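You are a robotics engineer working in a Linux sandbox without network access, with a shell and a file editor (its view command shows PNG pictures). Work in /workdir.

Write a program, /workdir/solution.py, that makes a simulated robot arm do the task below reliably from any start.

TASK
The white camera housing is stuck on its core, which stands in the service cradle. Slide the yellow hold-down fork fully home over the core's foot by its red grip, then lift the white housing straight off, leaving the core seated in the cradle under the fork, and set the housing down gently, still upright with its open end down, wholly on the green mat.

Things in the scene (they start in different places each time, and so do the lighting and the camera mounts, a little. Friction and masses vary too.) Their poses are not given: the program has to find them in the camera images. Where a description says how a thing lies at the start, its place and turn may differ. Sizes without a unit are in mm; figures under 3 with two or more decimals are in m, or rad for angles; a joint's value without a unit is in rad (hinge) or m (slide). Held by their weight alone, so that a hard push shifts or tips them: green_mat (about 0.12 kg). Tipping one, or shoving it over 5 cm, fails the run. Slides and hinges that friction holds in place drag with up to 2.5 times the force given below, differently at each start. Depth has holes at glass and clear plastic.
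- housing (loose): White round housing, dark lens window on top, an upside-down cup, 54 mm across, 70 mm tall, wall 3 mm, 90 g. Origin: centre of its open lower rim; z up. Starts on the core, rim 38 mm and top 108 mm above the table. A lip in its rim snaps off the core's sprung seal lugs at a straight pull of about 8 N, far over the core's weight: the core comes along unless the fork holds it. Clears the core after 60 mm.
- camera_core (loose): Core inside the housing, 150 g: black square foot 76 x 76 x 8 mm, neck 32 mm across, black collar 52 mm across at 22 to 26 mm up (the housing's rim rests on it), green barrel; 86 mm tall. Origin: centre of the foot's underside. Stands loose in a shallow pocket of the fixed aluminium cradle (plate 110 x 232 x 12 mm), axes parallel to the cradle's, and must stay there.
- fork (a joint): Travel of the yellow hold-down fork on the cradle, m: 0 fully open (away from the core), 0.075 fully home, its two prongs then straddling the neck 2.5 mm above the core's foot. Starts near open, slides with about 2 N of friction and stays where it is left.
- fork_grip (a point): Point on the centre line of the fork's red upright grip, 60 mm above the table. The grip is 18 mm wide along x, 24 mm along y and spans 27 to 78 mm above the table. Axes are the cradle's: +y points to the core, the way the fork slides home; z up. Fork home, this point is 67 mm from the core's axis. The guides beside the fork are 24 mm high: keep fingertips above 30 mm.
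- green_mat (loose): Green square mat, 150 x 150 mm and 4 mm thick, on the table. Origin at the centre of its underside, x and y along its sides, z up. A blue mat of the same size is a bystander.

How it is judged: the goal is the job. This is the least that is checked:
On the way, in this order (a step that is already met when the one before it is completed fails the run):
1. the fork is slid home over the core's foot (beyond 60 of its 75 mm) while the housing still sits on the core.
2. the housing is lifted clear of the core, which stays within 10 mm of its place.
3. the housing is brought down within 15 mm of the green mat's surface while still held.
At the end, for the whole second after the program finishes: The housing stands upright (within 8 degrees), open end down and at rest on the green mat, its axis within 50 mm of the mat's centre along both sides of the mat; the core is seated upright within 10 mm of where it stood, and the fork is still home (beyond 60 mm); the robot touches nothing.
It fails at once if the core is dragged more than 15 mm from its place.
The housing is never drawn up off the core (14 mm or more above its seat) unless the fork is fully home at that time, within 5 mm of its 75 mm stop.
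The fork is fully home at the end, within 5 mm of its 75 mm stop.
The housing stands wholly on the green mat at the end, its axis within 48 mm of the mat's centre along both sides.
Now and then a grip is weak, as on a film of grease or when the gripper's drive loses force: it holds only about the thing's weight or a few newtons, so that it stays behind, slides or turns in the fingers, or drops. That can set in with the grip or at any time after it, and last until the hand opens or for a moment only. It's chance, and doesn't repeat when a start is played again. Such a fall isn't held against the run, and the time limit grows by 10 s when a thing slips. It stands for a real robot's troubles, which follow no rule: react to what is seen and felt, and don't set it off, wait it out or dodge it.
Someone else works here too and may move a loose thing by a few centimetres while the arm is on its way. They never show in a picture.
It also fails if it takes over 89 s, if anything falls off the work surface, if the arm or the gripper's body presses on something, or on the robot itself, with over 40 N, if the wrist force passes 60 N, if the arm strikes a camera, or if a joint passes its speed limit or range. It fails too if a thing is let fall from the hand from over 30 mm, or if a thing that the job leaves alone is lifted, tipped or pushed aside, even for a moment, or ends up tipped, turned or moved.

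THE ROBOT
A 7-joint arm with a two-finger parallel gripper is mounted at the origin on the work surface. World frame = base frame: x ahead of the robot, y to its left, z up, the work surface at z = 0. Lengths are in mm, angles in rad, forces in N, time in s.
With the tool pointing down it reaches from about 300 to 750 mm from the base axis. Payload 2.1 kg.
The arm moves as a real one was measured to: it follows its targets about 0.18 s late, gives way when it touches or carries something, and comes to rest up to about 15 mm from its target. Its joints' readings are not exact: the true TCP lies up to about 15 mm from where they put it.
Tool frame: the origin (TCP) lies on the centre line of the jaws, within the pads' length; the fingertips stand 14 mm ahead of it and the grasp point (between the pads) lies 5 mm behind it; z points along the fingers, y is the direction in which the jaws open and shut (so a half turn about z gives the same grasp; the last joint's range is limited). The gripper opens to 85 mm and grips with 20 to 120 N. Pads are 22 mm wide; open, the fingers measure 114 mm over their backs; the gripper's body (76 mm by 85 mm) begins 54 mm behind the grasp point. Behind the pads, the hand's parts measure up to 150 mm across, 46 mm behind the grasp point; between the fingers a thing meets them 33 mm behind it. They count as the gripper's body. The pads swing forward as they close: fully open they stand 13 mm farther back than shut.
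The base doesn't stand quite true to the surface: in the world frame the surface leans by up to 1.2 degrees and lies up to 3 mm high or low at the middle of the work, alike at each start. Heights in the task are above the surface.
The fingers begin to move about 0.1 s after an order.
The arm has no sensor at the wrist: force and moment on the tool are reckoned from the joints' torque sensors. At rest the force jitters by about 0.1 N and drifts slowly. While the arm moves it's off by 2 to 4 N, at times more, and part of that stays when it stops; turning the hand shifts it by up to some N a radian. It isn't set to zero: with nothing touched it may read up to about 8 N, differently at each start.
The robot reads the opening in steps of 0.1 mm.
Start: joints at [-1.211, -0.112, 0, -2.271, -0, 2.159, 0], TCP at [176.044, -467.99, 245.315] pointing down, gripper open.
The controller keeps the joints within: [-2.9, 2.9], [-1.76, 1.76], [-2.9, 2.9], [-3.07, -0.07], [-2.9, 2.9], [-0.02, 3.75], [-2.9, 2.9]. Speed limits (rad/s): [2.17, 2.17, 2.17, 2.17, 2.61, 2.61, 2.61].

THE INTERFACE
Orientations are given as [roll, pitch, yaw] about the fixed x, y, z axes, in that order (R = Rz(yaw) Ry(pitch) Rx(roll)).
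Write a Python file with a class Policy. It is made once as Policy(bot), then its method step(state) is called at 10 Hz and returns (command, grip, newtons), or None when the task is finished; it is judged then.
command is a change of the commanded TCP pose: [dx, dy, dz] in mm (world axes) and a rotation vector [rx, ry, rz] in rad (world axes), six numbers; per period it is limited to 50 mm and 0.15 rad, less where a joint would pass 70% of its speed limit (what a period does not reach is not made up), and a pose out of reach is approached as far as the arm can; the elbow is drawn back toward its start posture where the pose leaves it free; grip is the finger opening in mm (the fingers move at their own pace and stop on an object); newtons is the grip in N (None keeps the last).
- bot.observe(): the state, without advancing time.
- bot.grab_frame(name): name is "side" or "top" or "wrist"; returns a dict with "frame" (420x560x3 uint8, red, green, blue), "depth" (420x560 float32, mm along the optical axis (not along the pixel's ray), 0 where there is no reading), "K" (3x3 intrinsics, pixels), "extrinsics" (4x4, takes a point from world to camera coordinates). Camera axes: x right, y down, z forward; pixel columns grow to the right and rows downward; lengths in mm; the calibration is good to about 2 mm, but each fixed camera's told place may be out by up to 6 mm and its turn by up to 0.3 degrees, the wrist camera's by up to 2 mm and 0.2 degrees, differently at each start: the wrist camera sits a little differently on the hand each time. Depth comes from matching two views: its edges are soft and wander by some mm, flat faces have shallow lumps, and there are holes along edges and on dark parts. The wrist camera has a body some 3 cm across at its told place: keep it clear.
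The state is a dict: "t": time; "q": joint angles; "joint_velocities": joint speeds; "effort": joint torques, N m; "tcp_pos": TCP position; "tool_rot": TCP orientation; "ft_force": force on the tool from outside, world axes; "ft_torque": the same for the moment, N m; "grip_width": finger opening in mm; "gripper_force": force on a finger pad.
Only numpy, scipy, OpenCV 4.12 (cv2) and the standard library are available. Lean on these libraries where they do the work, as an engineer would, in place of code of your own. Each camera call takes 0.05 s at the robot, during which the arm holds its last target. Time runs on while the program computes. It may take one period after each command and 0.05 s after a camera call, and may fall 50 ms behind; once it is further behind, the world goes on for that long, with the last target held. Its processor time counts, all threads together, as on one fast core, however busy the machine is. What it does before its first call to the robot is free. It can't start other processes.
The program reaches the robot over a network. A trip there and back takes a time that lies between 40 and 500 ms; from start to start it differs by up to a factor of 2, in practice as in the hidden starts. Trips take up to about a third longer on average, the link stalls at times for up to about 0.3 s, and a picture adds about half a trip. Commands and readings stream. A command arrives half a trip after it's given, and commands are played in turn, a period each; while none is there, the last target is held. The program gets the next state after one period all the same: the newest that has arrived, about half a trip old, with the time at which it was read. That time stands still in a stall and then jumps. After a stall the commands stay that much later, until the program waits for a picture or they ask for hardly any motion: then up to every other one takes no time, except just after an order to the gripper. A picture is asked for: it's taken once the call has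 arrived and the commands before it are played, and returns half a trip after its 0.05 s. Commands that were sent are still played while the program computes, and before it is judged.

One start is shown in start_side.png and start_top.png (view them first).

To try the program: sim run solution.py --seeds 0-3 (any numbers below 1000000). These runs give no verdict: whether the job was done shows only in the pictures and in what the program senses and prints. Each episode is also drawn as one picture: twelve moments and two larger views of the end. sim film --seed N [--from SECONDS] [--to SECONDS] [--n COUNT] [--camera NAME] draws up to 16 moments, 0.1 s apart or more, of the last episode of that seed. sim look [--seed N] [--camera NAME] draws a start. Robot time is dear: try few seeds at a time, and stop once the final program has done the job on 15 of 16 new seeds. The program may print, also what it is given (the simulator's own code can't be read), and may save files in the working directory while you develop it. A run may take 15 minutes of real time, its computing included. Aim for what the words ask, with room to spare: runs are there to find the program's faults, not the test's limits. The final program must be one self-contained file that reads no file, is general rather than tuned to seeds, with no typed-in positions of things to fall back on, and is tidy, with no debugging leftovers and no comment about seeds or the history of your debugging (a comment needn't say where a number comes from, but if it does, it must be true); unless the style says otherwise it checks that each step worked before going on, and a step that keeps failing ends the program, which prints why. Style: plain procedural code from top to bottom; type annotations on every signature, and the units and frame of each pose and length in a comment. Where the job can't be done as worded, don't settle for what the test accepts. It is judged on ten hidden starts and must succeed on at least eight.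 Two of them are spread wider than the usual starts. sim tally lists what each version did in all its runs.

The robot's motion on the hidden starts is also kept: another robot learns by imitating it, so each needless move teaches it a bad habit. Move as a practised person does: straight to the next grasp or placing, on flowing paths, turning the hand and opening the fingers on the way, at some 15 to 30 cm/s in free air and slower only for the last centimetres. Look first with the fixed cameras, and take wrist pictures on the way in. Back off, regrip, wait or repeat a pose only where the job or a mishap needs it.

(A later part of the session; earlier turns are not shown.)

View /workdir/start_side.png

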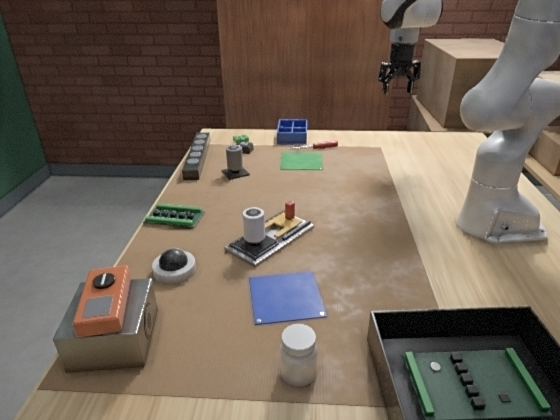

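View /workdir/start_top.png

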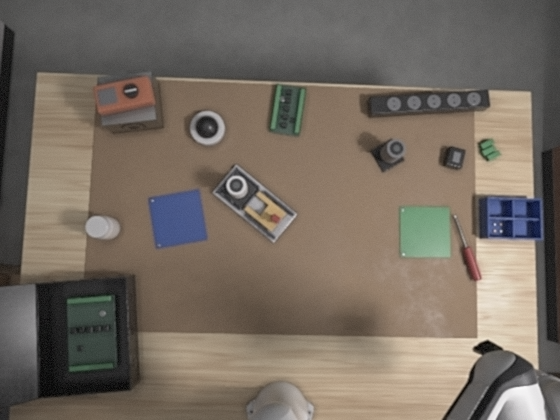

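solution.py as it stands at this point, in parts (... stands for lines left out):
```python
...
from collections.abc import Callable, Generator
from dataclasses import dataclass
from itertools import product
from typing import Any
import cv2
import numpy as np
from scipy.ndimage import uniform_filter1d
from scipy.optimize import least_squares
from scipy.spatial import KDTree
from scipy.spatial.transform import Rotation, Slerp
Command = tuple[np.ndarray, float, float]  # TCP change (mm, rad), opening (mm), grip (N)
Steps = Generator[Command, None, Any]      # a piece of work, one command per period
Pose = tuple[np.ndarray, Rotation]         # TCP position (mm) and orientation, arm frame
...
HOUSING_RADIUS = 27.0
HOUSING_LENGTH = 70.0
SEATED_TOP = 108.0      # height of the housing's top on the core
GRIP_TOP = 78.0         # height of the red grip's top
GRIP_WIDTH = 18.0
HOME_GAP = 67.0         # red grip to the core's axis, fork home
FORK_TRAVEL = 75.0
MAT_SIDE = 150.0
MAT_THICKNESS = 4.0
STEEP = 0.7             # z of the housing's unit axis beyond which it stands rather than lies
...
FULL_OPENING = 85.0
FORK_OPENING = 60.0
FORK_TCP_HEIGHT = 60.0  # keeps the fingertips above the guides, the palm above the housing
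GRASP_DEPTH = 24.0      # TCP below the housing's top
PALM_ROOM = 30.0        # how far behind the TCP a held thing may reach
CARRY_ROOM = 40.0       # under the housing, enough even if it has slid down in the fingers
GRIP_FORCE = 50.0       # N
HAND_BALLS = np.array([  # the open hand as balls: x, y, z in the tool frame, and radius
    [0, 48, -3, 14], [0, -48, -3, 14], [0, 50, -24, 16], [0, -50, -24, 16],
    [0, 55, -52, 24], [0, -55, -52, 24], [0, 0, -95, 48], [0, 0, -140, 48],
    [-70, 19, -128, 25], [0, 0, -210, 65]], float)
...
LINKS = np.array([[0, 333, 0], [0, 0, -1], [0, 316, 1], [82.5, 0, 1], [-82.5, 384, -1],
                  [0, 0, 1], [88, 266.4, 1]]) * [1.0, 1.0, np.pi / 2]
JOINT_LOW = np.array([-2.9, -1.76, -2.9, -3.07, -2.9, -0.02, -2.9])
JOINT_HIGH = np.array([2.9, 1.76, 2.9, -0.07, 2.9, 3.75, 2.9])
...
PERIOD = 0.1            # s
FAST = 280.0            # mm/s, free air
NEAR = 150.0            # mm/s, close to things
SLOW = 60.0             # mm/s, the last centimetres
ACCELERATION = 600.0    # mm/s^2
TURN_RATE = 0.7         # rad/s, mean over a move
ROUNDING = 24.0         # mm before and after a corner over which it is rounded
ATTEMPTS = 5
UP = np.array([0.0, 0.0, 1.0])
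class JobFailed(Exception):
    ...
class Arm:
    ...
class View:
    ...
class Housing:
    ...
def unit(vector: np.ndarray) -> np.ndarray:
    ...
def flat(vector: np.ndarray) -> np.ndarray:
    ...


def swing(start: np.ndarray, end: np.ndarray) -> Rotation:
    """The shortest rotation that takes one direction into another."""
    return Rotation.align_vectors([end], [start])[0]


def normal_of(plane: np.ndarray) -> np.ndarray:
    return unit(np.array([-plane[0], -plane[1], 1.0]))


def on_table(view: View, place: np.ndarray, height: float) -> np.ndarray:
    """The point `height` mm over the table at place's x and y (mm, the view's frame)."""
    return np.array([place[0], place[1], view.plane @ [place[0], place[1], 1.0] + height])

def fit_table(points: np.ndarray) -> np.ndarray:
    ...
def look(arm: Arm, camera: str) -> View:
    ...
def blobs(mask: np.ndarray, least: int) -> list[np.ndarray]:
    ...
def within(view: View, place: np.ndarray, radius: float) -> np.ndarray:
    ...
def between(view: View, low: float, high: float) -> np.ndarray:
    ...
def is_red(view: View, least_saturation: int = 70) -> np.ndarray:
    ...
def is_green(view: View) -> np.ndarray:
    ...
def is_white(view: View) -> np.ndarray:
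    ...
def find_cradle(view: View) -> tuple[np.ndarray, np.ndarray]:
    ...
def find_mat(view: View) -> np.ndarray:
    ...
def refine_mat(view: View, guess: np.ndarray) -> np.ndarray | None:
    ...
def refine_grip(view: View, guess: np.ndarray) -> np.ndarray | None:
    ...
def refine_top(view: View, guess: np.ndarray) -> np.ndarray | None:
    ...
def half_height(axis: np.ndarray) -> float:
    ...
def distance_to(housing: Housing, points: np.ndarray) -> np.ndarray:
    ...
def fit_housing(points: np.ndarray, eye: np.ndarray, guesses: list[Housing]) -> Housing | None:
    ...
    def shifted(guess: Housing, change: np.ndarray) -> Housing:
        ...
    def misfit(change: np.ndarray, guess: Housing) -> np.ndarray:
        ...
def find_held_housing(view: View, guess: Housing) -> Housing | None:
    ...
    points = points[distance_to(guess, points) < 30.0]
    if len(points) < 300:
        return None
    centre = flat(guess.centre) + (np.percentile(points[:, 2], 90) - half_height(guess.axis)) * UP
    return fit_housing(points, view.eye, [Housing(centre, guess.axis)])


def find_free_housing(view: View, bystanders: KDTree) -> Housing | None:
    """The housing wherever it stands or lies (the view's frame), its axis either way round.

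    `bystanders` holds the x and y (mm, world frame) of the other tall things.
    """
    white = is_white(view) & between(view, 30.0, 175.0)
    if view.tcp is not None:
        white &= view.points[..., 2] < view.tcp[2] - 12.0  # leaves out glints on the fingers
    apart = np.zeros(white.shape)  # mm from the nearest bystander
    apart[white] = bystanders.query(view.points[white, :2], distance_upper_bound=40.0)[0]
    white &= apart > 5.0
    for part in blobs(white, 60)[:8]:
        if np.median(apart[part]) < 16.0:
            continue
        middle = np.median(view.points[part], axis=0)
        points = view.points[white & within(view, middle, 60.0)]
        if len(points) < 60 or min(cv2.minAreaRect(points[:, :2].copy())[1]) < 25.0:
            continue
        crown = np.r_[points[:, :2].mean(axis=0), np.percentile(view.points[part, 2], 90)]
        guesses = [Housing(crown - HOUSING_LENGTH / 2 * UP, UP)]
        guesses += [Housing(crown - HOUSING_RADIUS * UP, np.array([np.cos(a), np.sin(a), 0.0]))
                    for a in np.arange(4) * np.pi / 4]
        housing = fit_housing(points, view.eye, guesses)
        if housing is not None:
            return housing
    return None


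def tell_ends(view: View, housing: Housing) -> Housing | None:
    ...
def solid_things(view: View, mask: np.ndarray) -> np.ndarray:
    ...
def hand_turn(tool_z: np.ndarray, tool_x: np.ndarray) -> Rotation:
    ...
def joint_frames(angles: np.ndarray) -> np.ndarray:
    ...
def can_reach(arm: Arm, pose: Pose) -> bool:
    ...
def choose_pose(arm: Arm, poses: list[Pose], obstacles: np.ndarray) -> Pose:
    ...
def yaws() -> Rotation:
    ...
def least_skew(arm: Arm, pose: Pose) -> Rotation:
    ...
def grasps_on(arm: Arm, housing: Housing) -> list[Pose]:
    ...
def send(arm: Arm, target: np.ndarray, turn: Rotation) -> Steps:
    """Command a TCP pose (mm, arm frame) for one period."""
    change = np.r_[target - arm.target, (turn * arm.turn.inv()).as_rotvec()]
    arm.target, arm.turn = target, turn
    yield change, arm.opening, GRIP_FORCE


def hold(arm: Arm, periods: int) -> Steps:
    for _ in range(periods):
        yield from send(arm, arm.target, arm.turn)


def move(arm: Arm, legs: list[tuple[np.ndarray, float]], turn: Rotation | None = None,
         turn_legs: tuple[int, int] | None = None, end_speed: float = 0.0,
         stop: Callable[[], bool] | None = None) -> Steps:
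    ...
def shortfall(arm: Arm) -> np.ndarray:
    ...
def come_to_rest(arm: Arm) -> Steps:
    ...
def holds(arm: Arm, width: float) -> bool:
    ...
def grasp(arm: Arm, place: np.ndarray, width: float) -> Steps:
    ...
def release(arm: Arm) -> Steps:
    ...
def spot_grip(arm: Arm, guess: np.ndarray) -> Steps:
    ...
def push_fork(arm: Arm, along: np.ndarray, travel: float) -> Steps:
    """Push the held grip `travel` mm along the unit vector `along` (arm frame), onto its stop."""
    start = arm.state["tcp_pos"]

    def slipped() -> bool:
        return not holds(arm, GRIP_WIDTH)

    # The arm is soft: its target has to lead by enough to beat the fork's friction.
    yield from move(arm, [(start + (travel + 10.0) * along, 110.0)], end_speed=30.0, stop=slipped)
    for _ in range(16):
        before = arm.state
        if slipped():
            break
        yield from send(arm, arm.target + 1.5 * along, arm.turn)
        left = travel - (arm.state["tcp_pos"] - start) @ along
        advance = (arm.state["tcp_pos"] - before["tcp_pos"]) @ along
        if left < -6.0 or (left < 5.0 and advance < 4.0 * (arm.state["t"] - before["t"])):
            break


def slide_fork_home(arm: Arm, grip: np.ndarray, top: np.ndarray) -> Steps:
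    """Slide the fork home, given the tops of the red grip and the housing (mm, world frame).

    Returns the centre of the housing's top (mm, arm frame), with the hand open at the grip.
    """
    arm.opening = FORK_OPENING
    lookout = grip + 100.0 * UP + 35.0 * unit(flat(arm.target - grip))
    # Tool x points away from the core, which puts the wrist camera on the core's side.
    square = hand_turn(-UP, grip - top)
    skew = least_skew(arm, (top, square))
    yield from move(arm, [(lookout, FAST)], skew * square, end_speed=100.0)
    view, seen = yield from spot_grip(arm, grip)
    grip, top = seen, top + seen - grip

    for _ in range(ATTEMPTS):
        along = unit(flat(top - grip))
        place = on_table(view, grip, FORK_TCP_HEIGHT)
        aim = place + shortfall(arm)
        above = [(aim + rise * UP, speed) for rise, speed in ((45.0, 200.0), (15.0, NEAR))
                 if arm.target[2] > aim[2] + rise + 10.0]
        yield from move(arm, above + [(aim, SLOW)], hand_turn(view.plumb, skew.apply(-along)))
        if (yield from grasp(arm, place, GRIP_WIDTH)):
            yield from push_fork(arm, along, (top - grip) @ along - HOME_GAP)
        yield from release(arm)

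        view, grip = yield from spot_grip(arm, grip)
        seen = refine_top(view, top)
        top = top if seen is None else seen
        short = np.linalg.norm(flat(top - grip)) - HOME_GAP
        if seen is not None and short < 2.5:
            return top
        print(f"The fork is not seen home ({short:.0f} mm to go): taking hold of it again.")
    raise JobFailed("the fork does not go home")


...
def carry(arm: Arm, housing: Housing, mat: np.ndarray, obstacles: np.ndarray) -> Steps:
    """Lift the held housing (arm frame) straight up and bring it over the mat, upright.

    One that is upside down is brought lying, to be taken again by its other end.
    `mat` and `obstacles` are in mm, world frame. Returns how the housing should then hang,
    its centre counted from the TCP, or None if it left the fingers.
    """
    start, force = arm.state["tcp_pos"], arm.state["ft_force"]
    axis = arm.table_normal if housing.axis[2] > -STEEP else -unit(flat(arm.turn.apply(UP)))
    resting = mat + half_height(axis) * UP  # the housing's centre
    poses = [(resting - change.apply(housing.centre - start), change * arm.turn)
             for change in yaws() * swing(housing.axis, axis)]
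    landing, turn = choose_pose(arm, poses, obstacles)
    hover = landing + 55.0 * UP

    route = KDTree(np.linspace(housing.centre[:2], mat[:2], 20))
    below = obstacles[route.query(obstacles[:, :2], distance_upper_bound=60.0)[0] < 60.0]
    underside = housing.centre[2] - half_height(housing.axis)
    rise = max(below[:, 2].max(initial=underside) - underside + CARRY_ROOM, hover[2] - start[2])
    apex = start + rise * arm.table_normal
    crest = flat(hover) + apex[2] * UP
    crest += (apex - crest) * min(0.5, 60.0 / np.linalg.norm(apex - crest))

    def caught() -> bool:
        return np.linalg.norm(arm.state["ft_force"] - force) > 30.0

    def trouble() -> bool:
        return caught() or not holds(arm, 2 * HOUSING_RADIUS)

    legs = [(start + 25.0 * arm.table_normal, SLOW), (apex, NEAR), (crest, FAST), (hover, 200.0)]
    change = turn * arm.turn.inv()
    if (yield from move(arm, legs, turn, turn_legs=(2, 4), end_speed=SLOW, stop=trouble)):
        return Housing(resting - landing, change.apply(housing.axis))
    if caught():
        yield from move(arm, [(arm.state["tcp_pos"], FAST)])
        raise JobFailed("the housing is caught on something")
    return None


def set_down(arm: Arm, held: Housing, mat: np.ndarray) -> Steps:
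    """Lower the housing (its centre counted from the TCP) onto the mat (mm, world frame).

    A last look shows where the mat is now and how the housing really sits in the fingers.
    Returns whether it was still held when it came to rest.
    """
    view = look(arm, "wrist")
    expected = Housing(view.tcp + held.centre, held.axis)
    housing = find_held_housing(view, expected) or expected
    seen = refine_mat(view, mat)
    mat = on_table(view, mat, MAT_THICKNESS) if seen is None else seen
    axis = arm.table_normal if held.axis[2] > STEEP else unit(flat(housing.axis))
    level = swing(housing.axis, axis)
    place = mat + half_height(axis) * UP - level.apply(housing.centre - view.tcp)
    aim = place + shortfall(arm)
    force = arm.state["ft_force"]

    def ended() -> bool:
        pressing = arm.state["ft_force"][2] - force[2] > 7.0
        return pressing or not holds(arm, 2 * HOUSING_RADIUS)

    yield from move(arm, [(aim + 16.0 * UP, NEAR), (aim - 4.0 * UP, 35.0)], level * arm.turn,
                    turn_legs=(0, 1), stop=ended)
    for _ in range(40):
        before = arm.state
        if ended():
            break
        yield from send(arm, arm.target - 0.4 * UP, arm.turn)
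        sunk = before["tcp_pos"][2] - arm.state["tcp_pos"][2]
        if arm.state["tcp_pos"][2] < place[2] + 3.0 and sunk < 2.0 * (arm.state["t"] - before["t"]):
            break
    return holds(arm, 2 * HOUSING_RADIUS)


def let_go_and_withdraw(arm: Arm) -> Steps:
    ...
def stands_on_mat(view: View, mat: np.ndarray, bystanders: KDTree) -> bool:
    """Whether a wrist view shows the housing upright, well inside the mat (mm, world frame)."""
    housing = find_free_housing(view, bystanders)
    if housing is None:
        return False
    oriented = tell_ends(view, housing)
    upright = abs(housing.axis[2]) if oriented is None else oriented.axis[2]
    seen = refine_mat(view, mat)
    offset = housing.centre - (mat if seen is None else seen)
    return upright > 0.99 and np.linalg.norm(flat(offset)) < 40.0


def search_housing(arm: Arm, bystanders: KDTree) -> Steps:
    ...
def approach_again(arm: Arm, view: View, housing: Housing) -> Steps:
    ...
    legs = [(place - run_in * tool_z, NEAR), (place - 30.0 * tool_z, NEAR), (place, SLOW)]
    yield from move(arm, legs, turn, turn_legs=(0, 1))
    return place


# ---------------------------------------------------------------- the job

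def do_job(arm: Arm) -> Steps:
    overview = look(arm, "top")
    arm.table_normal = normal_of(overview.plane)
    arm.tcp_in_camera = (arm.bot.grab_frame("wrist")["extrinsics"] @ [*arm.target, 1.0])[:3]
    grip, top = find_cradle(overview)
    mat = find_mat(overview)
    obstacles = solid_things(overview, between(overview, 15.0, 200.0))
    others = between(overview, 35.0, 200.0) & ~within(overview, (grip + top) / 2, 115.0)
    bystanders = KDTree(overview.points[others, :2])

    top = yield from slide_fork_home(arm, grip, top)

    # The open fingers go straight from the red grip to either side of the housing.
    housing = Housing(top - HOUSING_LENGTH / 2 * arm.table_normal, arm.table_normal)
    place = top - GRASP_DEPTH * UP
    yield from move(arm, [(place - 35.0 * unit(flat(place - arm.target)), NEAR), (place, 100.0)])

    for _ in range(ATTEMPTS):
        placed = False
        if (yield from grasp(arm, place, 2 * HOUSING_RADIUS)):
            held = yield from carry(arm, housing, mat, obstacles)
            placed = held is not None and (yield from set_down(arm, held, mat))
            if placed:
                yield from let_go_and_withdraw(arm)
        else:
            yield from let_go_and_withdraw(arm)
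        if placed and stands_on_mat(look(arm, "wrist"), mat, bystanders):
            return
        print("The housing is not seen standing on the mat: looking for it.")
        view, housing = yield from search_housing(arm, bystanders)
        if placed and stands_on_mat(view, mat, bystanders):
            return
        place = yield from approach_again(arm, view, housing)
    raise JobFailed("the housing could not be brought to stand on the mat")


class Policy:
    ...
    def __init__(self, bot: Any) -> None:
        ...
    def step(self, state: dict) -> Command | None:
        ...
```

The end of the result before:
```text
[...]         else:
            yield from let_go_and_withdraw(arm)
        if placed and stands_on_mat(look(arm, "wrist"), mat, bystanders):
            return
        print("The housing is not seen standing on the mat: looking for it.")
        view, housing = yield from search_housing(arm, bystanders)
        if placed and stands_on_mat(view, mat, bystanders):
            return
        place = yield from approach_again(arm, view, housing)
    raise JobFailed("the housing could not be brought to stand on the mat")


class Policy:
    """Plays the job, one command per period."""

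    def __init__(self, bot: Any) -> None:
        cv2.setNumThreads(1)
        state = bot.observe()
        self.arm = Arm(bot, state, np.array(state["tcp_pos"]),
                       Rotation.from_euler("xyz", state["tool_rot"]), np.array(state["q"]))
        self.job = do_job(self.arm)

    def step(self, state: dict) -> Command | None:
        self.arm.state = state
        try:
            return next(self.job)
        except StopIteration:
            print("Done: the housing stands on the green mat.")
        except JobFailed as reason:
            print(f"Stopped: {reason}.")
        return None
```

```bash
cd /workdir; python3 - <<'E'
s=open('solution.py').read()
def rep(a,b):
    global s
    assert s.count(a)==1,a
    s=s.replace(a,b)
rep('''def find_free_housing(view: View, bystanders: KDTree) -> Housing | None:
    """The housing wherever it stands or lies (the view's frame), its axis either way round.

    `bystanders` holds the x and y (mm, world frame) of the other tall things.
    """
    white = is_white(view) & between(view, 30.0, 175.0)
''','''def find_free_housing(view: View, bystanders: KDTree,
                      region: np.ndarray | bool = True) -> Housing | None:
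    """The housing wherever it stands or lies (the view's frame), its axis either way round.

    `bystanders` holds the x and y (mm, world frame) of the other tall things;
    `region` masks the part of the picture to search.
    """
    white = is_white(view) & between(view, 30.0, 175.0) & region
''')
rep('''    housing = find_free_housing(view, bystanders)
    if housing is None:
        return False''','''    housing = find_free_housing(view, bystanders, within(view, mat, 120.0))
    if housing is None:
        return False''')
rep('''    for _ in range(ATTEMPTS):
        placed = False''','''    for attempts_left in reversed(range(ATTEMPTS)):
        placed = False''')
rep('''        place = yield from approach_again(arm, view, housing)
''','''        if attempts_left:
            place = yield from approach_again(arm, view, housing)
''')
rep('''def do_job(arm: Arm) -> Steps:
''','''def do_job(arm: Arm) -> Steps:
    """The whole job, from the first look to the last check."""
''')
rep('''    grip, top = find_cradle(overview)
    mat = find_mat(overview)
''','''    # All in mm, world frame.
    grip, top = find_cradle(overview)
    mat = find_mat(overview)
''')
rep("    top = yield from slide_fork_home(arm, grip, top)\n","    top = yield from slide_fork_home(arm, grip, top)  # mm, arm frame from here on\n")
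rep('''def hold(arm: Arm, periods: int) -> Steps:
''','''def hold(arm: Arm, periods: int) -> Steps:
    """Keep the commanded pose."""
''')
rep('''def normal_of(plane: np.ndarray) -> np.ndarray:
''','''def normal_of(plane: np.ndarray) -> np.ndarray:
    """The upward unit normal of the plane z = plane . (x, y, 1)."""
''')
rep("    start = arm.state[\"tcp_pos\"]\n\n    def slipped","    start = arm.state[\"tcp_pos\"]  # mm, arm frame\n\n    def slipped")
rep("    hover = landing + 55.0 * UP\n","    hover = landing + 55.0 * UP  # the TCP, mm, world frame\n")
rep("    place = mat + half_height(axis) * UP - level.apply(housing.centre - view.tcp)\n","    # Where the TCP is when the housing meets the mat: mm, arm frame.\n    place = mat + half_height(axis) * UP - level.apply(housing.centre - view.tcp)\n")
rep('''    for _ in range(40):
        before''','''    # Creep on until the mat stops the hand.
    for _ in range(40):
        before''')
open('solution.py','w').write(s)
E
awk 'length>100' solution.py; python3 -c "import solution"; sim run solution.py --seeds 100-107
```

```text
seed 100: ran (17.62 s, 0.08 s of it while the program computed)
  peaks (forces smoothed over 0.04 s; joint_speed as a share of its limit): {'wrist_N': 15.07, 'joint_speed': 0.36}
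  printed:
    Done: the housing stands on the green mat.
seed 101: ran (19.87 s)
  peaks (forces smoothed over 0.04 s; joint_speed as a share of its limit): {'wrist_N': 8.35, 'joint_speed': 0.4}
  printed:
    Done: the housing stands on the green mat.
seed 102: ran (19.74 s)
  peaks (forces smoothed over 0.04 s; joint_speed as a share of its limit): {'wrist_N': 9.79, 'joint_speed': 0.52}; upsets: ['green_mat was moved 26 mm at 13.7 s']
  printed:
    Done: the housing stands on the green mat.
seed 103: ran (17.81 s, 0.05 s of it while the program computed)
  peaks (forces smoothed over 0.04 s; joint_speed as a share of its limit): {'wrist_N': 11.6, 'joint_speed': 0.28}; upsets: ['green_mat was moved 18 mm at 7.3 s']
  printed:
    Done: the housing stands on the green mat.
seed 104: ran (18.03 s, 0.06 s of it while the program computed)
  peaks (forces smoothed over 0.04 s; joint_speed as a share of its limit): {'wrist_N': 9.46, 'joint_speed': 0.45}
  printed:
    Done: the housing stands on the green mat.
seed 105: ran (18.7 s)
  peaks (forces smoothed over 0.04 s; joint_speed as a share of its limit): {'wrist_N': 12.73, 'joint_speed': 0.34}; upsets: ['green_mat was moved 29 mm at 13.2 s']
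  printed:
    Done: the housing stands on the green mat.
seed 106: ran (18.67 s, 0.08 s of it while the program computed)
  peaks (forces smoothed over 0.04 s; joint_speed as a share of its limit): {'wrist_N': 9.88, 'joint_speed': 0.24}
  printed:
    Done: the housing stands on the green mat.
seed 107: ran (17.97 s, 0.07 s of it while the program computed)
  peaks (forces smoothed over 0.04 s; joint_speed as a share of its limit): {'wrist_N': 12.24, 'joint_speed': 0.36}
  printed:
    Done: the housing stands on the green mat.
seed 100 drawn, picture: /workdir/pics/film_43_100.png
seed 101 drawn, picture: /workdir/pics/film_43_101.png
seed 102 drawn, picture: /workdir/pics/film_43_102.png
seed 103 drawn, picture: /workdir/pics/film_43_103.png
seed 104 drawn, picture: /workdir/pics/film_43_104.png
seed 105 drawn, picture: /workdir/pics/film_43_105.png
seed 106 drawn, picture: /workdir/pics/film_43_106.png
seed 107 drawn, picture: /workdir/pics/film_43_107.png
8 run
```

```bash
cd /workdir; sim run solution.py --seeds 108-115; python3 -c "
import cv2,glob,numpy as np
ims=[cv2.resize(cv2.imread(glob.glob(f'pics/film_*_{s}.png')[0])[675:],(960,360),interpolation=cv2.INTER_AREA) for s in range(100,116)]
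for n,o in (('a',0),('b',8)): cv2.imwrite(n+'.png',np.vstack([np.hstack(ims[o+i:o+i+2]) for i in range(0,8,2)]))"
```

View /workdir/a.png

View /workdir/b.png

```text
seed 108: ran (18.01 s, 0.07 s of it while the program computed)
  peaks (forces smoothed over 0.04 s; joint_speed as a share of its limit): {'wrist_N': 13.32, 'joint_speed': 0.35}; upsets: ['green_mat was moved 27 mm at 12.2 s']
  printed:
    Done: the housing stands on the green mat.
seed 109: ran (19.9 s, 0.08 s of it while the program computed)
  peaks (forces smoothed over 0.04 s; joint_speed as a share of its limit): {'wrist_N': 14.4, 'joint_speed': 0.36}
  printed:
    Done: the housing stands on the green mat.
seed 110: ran (19.01 s, 0.05 s of it while the program computed)
  peaks (forces smoothed over 0.04 s; joint_speed as a share of its limit): {'wrist_N': 8.59, 'joint_speed': 0.29}
  printed:
    Done: the housing stands on the green mat.
seed 111: ran (18.32 s, 0.06 s of it while the program computed)
  peaks (forces smoothed over 0.04 s; joint_speed as a share of its limit): {'wrist_N': 9.51, 'joint_speed': 0.25}
  printed:
    Done: the housing stands on the green mat.
seed 112: ran (18.22 s, 0.06 s of it while the program computed)
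  peaks (forces smoothed over 0.04 s; joint_speed as a share of its limit): {'wrist_N': 13.07, 'joint_speed': 0.33}
  printed:
    Done: the housing stands on the green mat.
seed 113: ran (17.34 s)
  peaks (forces smoothed over 0.04 s; joint_speed as a share of its limit): {'wrist_N': 11.46, 'joint_speed': 0.4}
  printed:
    Done: the housing stands on the green mat.
seed 114: ran (16.85 s, 0.05 s of it while the program computed)
  peaks (forces smoothed over 0.04 s; joint_speed as a share of its limit): {'wrist_N': 10.0, 'joint_speed': 0.29}
  printed:
    Done: the housing stands on the green mat.
seed 115: ran (18.88 s, 0.05 s of it while the program computed)
  peaks (forces smoothed over 0.04 s; joint_speed as a share of its limit): {'wrist_N': 10.91, 'joint_speed': 0.26}
  printed:
    Done: the housing stands on the green mat.
seed 108 drawn, picture: /workdir/pics/film_51_108.png
seed 109 drawn, picture: /workdir/pics/film_51_109.png
seed 110 drawn, picture: /workdir/pics/film_51_110.png
seed 111 drawn, picture: /workdir/pics/film_51_111.png
seed 112 drawn, picture: /workdir/pics/film_51_112.png
seed 113 drawn, picture: /workdir/pics/film_51_113.png
seed 114 drawn, picture: /workdir/pics/film_51_114.png
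seed 115 drawn, picture: /workdir/pics/film_51_115.png
8 run
```

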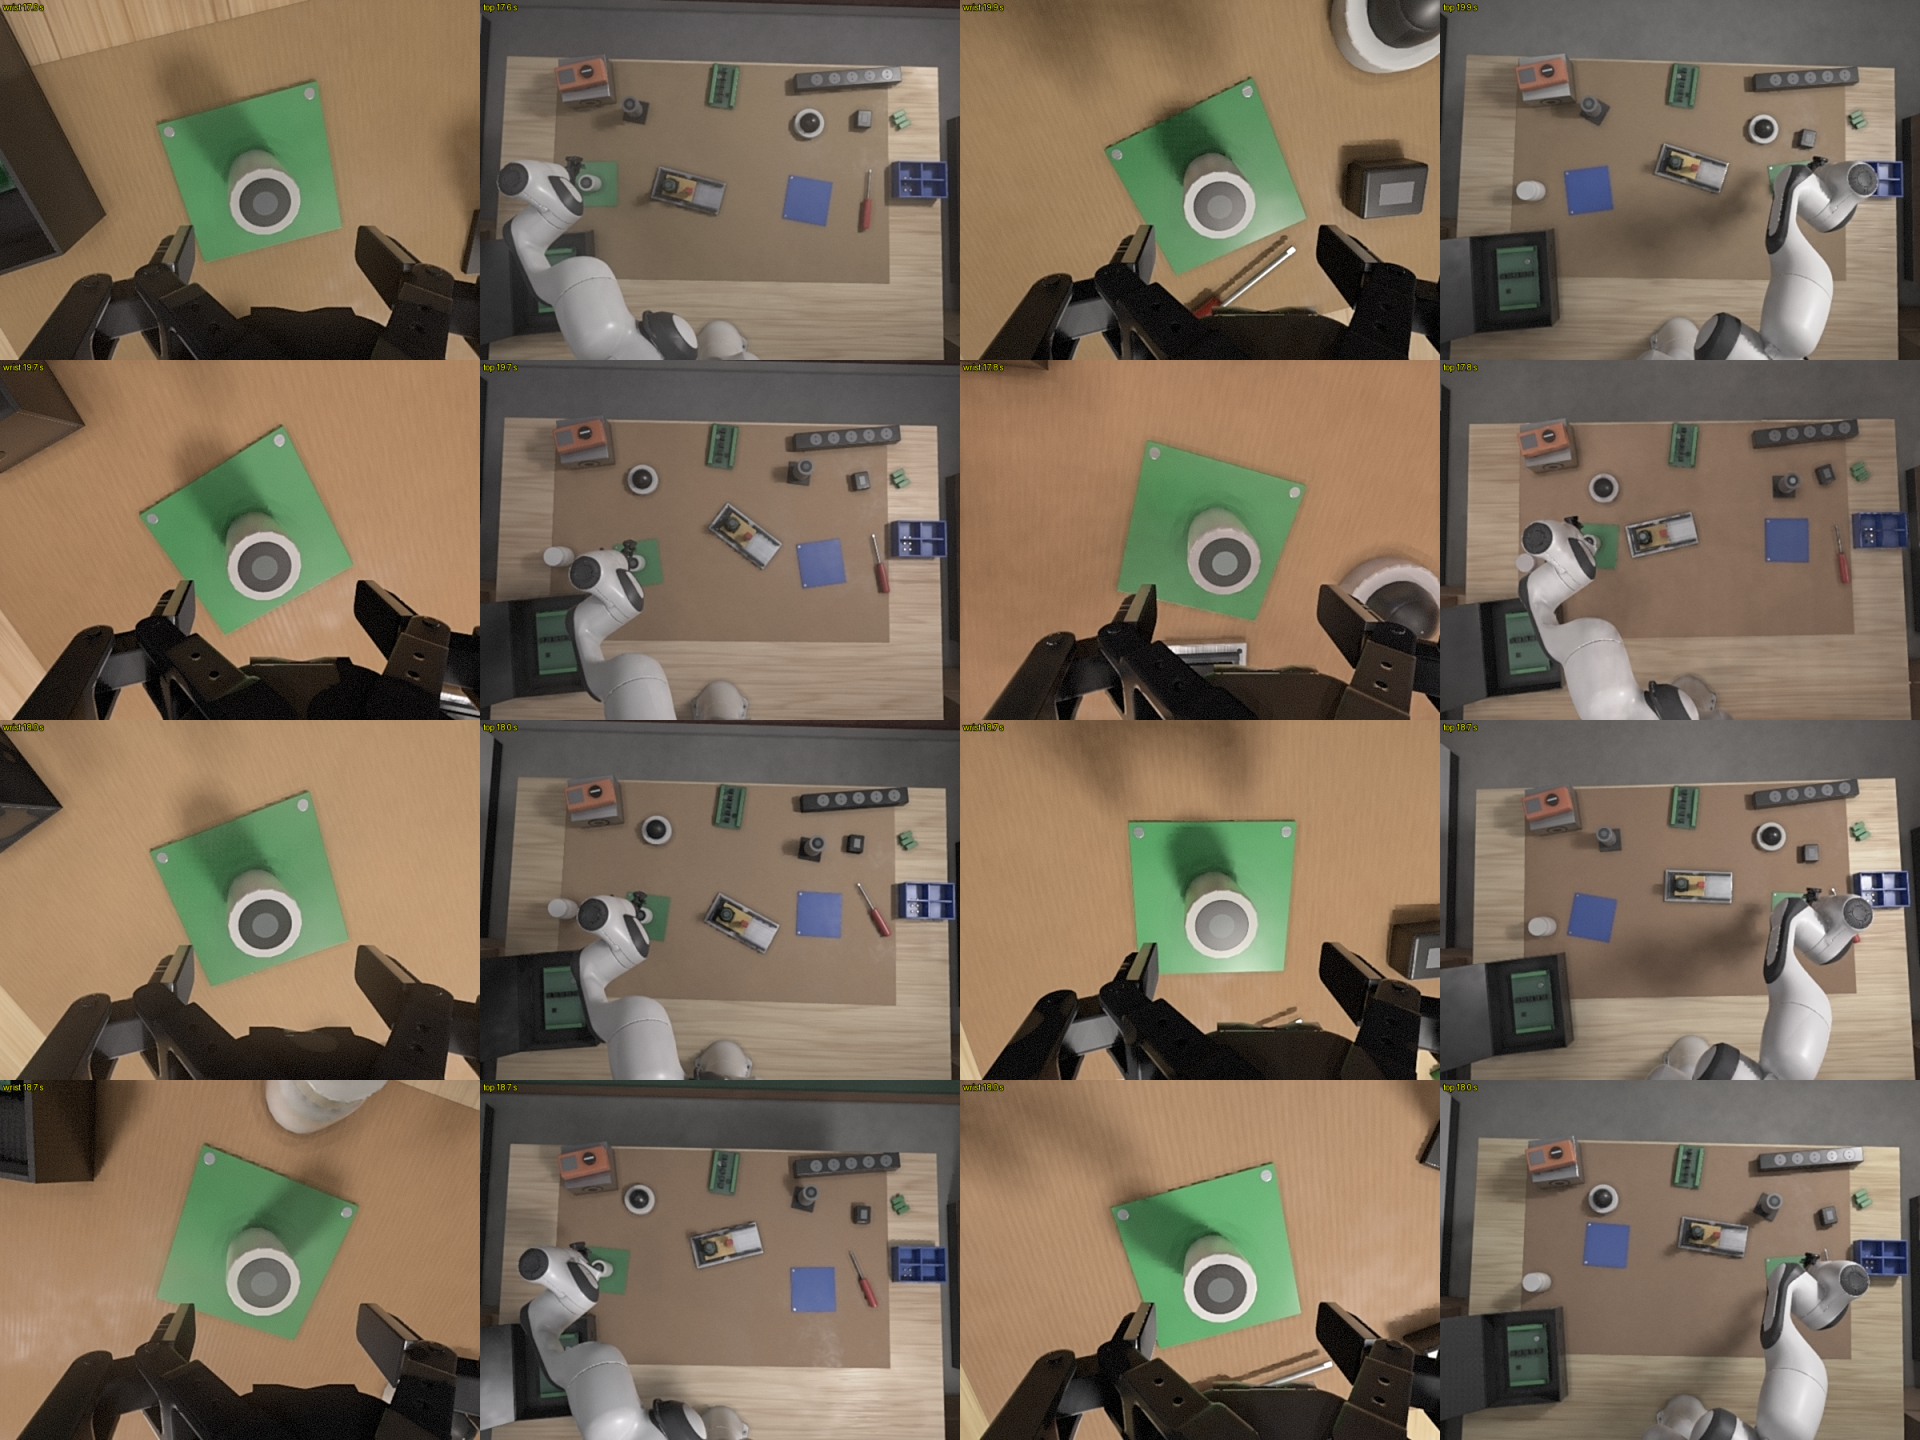

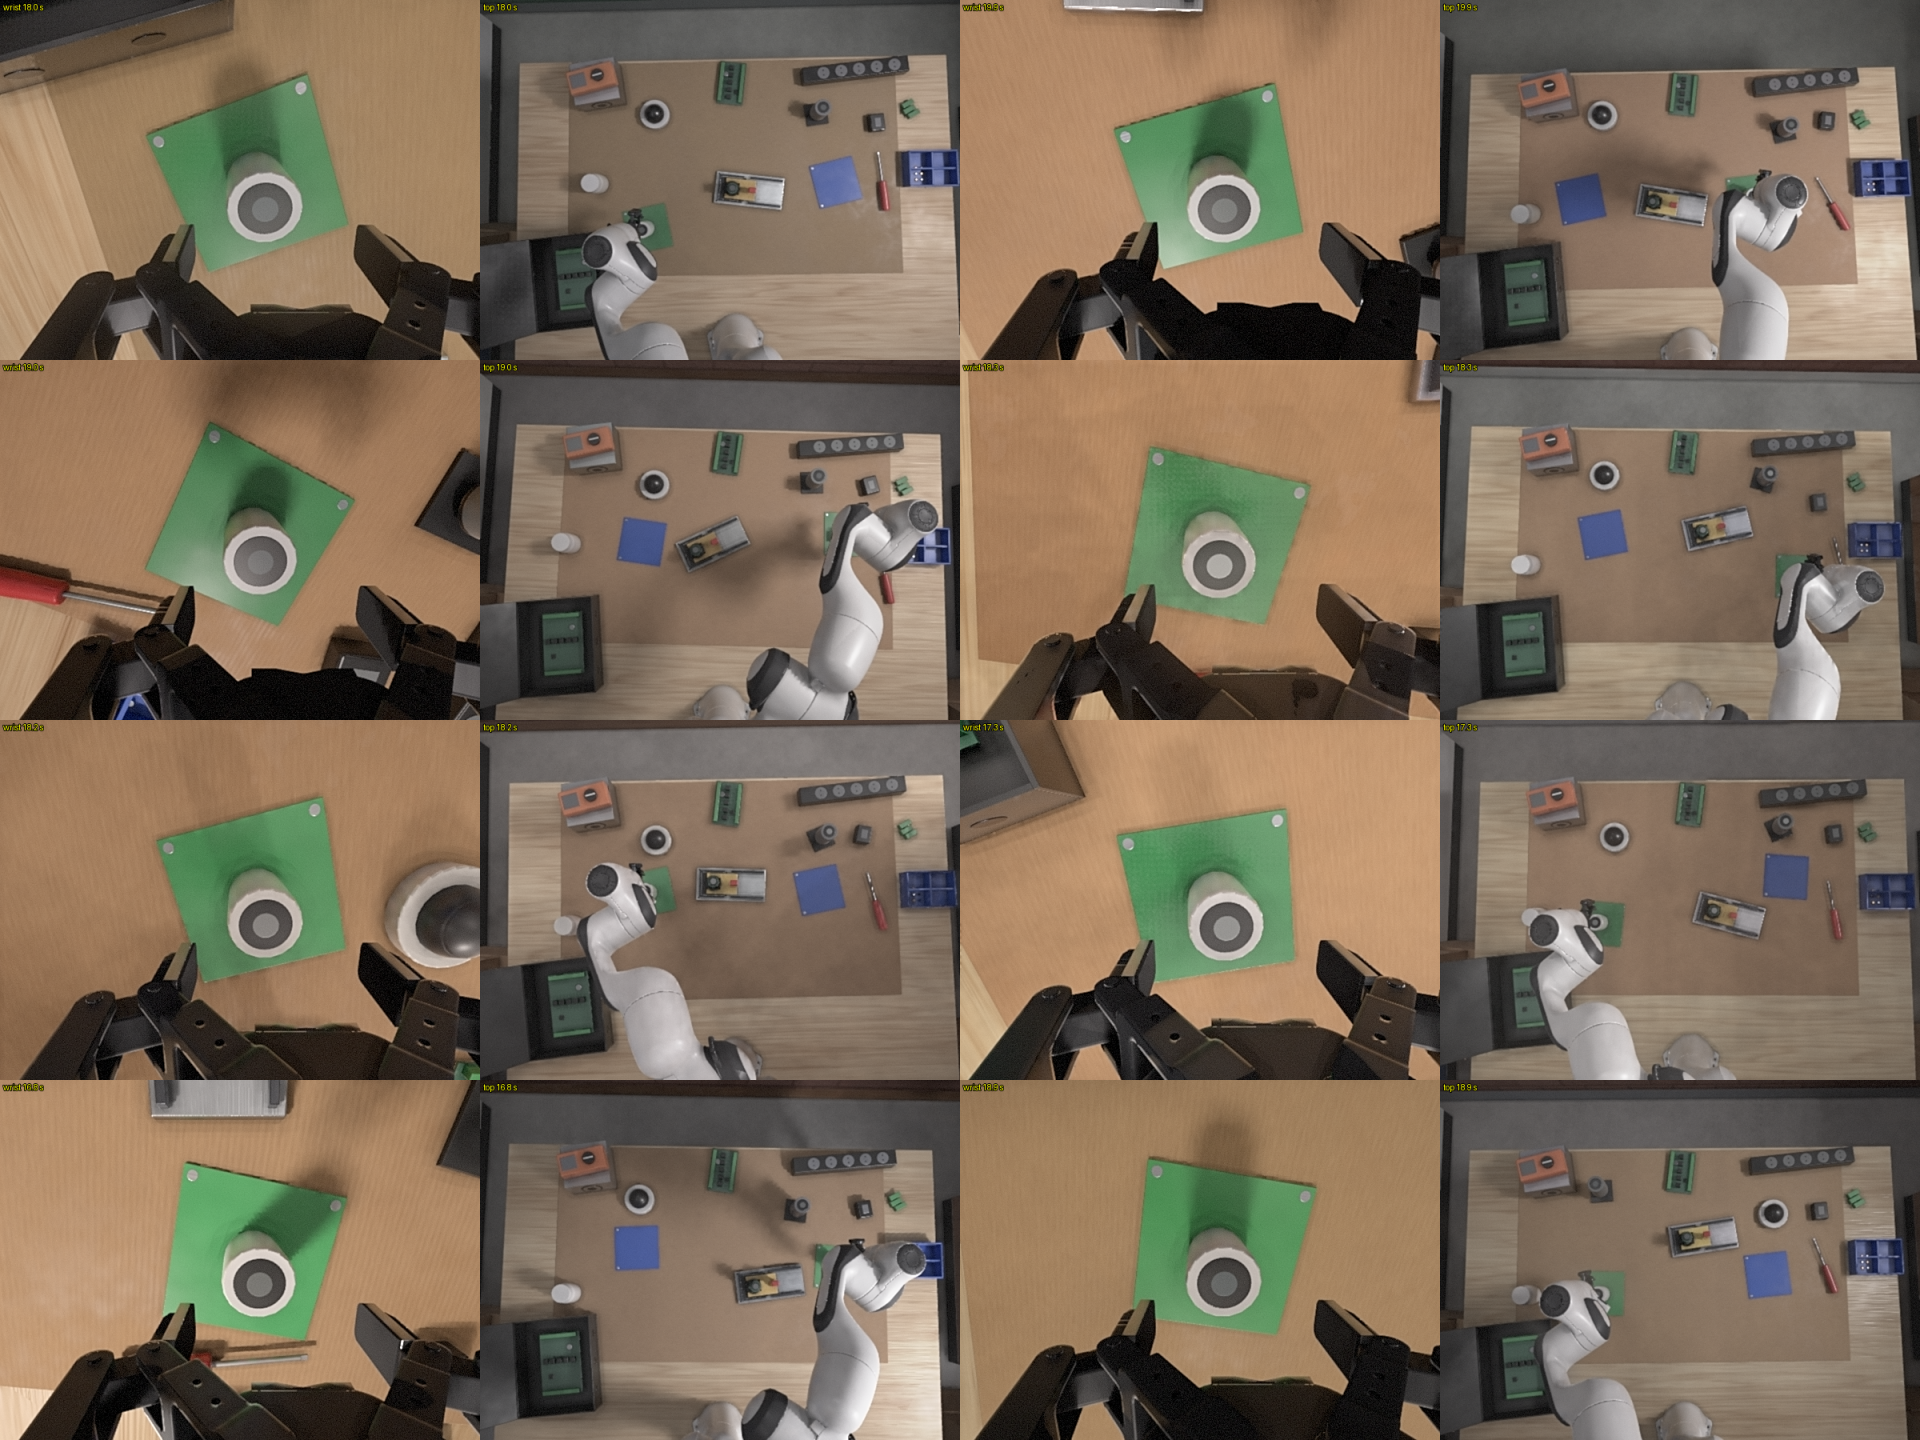

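```bash
cd /workdir; cat > rp.py <<'E'
import pickle,glob,numpy as np
from solution import *
np.set_printoptions(precision=1,suppress=True)
class B:
    def grab_frame(s,n): return s.c
    def observe(s): return s.st
for f in sorted(glob.glob('d/r*')):
    log,pics=pickle.load(open(f,'rb'));b=B();st=log[0][1]
    ts=[l[1]['t'] for j,l in enumerate(log) if l[0].startswith('approac') and not log[j-1][0].startswith('approac')]
    if '286.953' in f: ts=[18.5]
    if not ts: continue
    arm=Arm(b,st,st['tcp_pos'],None,st['q'])
    def L(i):
        n,b.c,b.st=pics[i];return look(arm,n)
    o=L(0);arm.table_normal=normal_of(o.plane);arm.tcp_in_camera=(pics[1][1]['extrinsics']@[*arm.target,1])[:3]
    grip,top=find_cradle(o);mat=find_mat(o);obs=solid_things(o,between(o,15,200))
    by=KDTree(o.points[between(o,35,200)&~within(o,(grip+top)/2,115),:2])
    for t in ts:
        v=L(min(range(len(pics)),key=lambda i:abs(pics[i][2]['t']-t-.3)));arm.target=b.st['tcp_pos'];arm.turn=Rotation.from_euler('xyz',b.st['tool_rot'])
        h=tell_ends(v,find_free_housing(v,by))
        try:
            list(approach_again(arm,v,h));tz=arm.turn.apply(UP)
            q=min((l[1] for l in log if l[1]['t']>t),key=lambda s:np.linalg.norm(s['tcp_pos']-arm.target))['q']
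            arm.state=dict(b.st,tcp_pos=arm.target,grip_width=52,q=q);n=len(list(carry(arm,h,mat,obs)));print(f[-11:],h.axis,tz,arm.turn.apply(UP),n)
        except JobFailed as e: print(f[-11:],h.axis,e)
E
python3 rp.py; sim tally solution.py | tail -8; mkdir -p dev; mv cap.py e1.py per.py v*.py k.py off.py ev.py lg.py dbg.py mg.py rp.py t?.py dev.py *.txt m*.png a.png b.png old d dev/; ls
```

```text
657.891.pkl [-0. -0.  1.] [ 0.  0. -1.] [ 0.  0. -1.] 27
738.986.pkl [-0.9  0.5  0. ] [ 0.4 -0.2 -0.9] [-0.4 -0.8 -0.5] 39
966.079.pkl [-0.5  0.8  0. ] [ 0.3 -0.4 -0.9] [-0.5  0.7 -0.5] 32
008.455.pkl [-0. -0.  1.] [ 0.  0. -1.] [-0.  0. -1.] 33
010.416.pkl [-0.  0. -1.] [-0.1 -0.6 -0.8] [-0.2  0.7 -0.7] 30
010.416.pkl [-0.3  1.   0. ] [ 0.2 -0.7 -0.7] [-0.2  0.7 -0.7] 30
021.901.pkl [ 1.  -0.3 -0. ] the pose that the housing needs is out of reach or blocked by another thing
021.901.pkl [ 0. -0.  1.] [-0.  0. -1.] [ 0.  0. -1.] 10
286.953.pkl [ 0.9 -0.4 -0. ] [-0.7  0.3 -0.7] [ 0.4 -0.6 -0.7] 36
296.998.pkl [-0. -0.  1.] [ 0.  0. -1.] [-0.  0. -1.] 28
version 7, t2.py: 1 runs, on seeds 19; peak wrist force 12 N, highest fall 0 mm, largest shift of a thing to be left alone 2 mm
version 8, t3.py: 2 runs, on seeds 20-21; peak wrist force 12 N, highest fall 107 mm, largest shift of a thing to be left alone 42 mm
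version 9, t3.py: 4 runs, on seeds 20-23; peak wrist force 14 N, highest fall 116 mm, largest shift of a thing to be left alone 2 mm
version 10, t2.py: 1 runs, on seeds 24; peak wrist force 9 N, highest fall 0 mm, largest shift of a thing to be left alone 2 mm
version 11, t1.py: 1 runs, on seeds 18; peak wrist force 14 N, highest fall 0 mm, largest shift of a thing to be left alone 1 mm
version 12, t4.py: 1 runs, on seeds 26; peak wrist force 11 N, highest fall 98 mm, largest shift of a thing to be left alone 2 mm
version 13, t3.py: 1 runs, on seeds 25; peak wrist force 10 N, highest fall 0 mm, largest shift of a thing to be left alone 3 mm
version 14, solution.py as it stands: 16 runs, on seeds 100-115; peak wrist force 15 N, highest fall 0 mm, largest shift of a thing to be left alone 2 mm
dev
pics
solution.py
start_side.png
start_top.png
```

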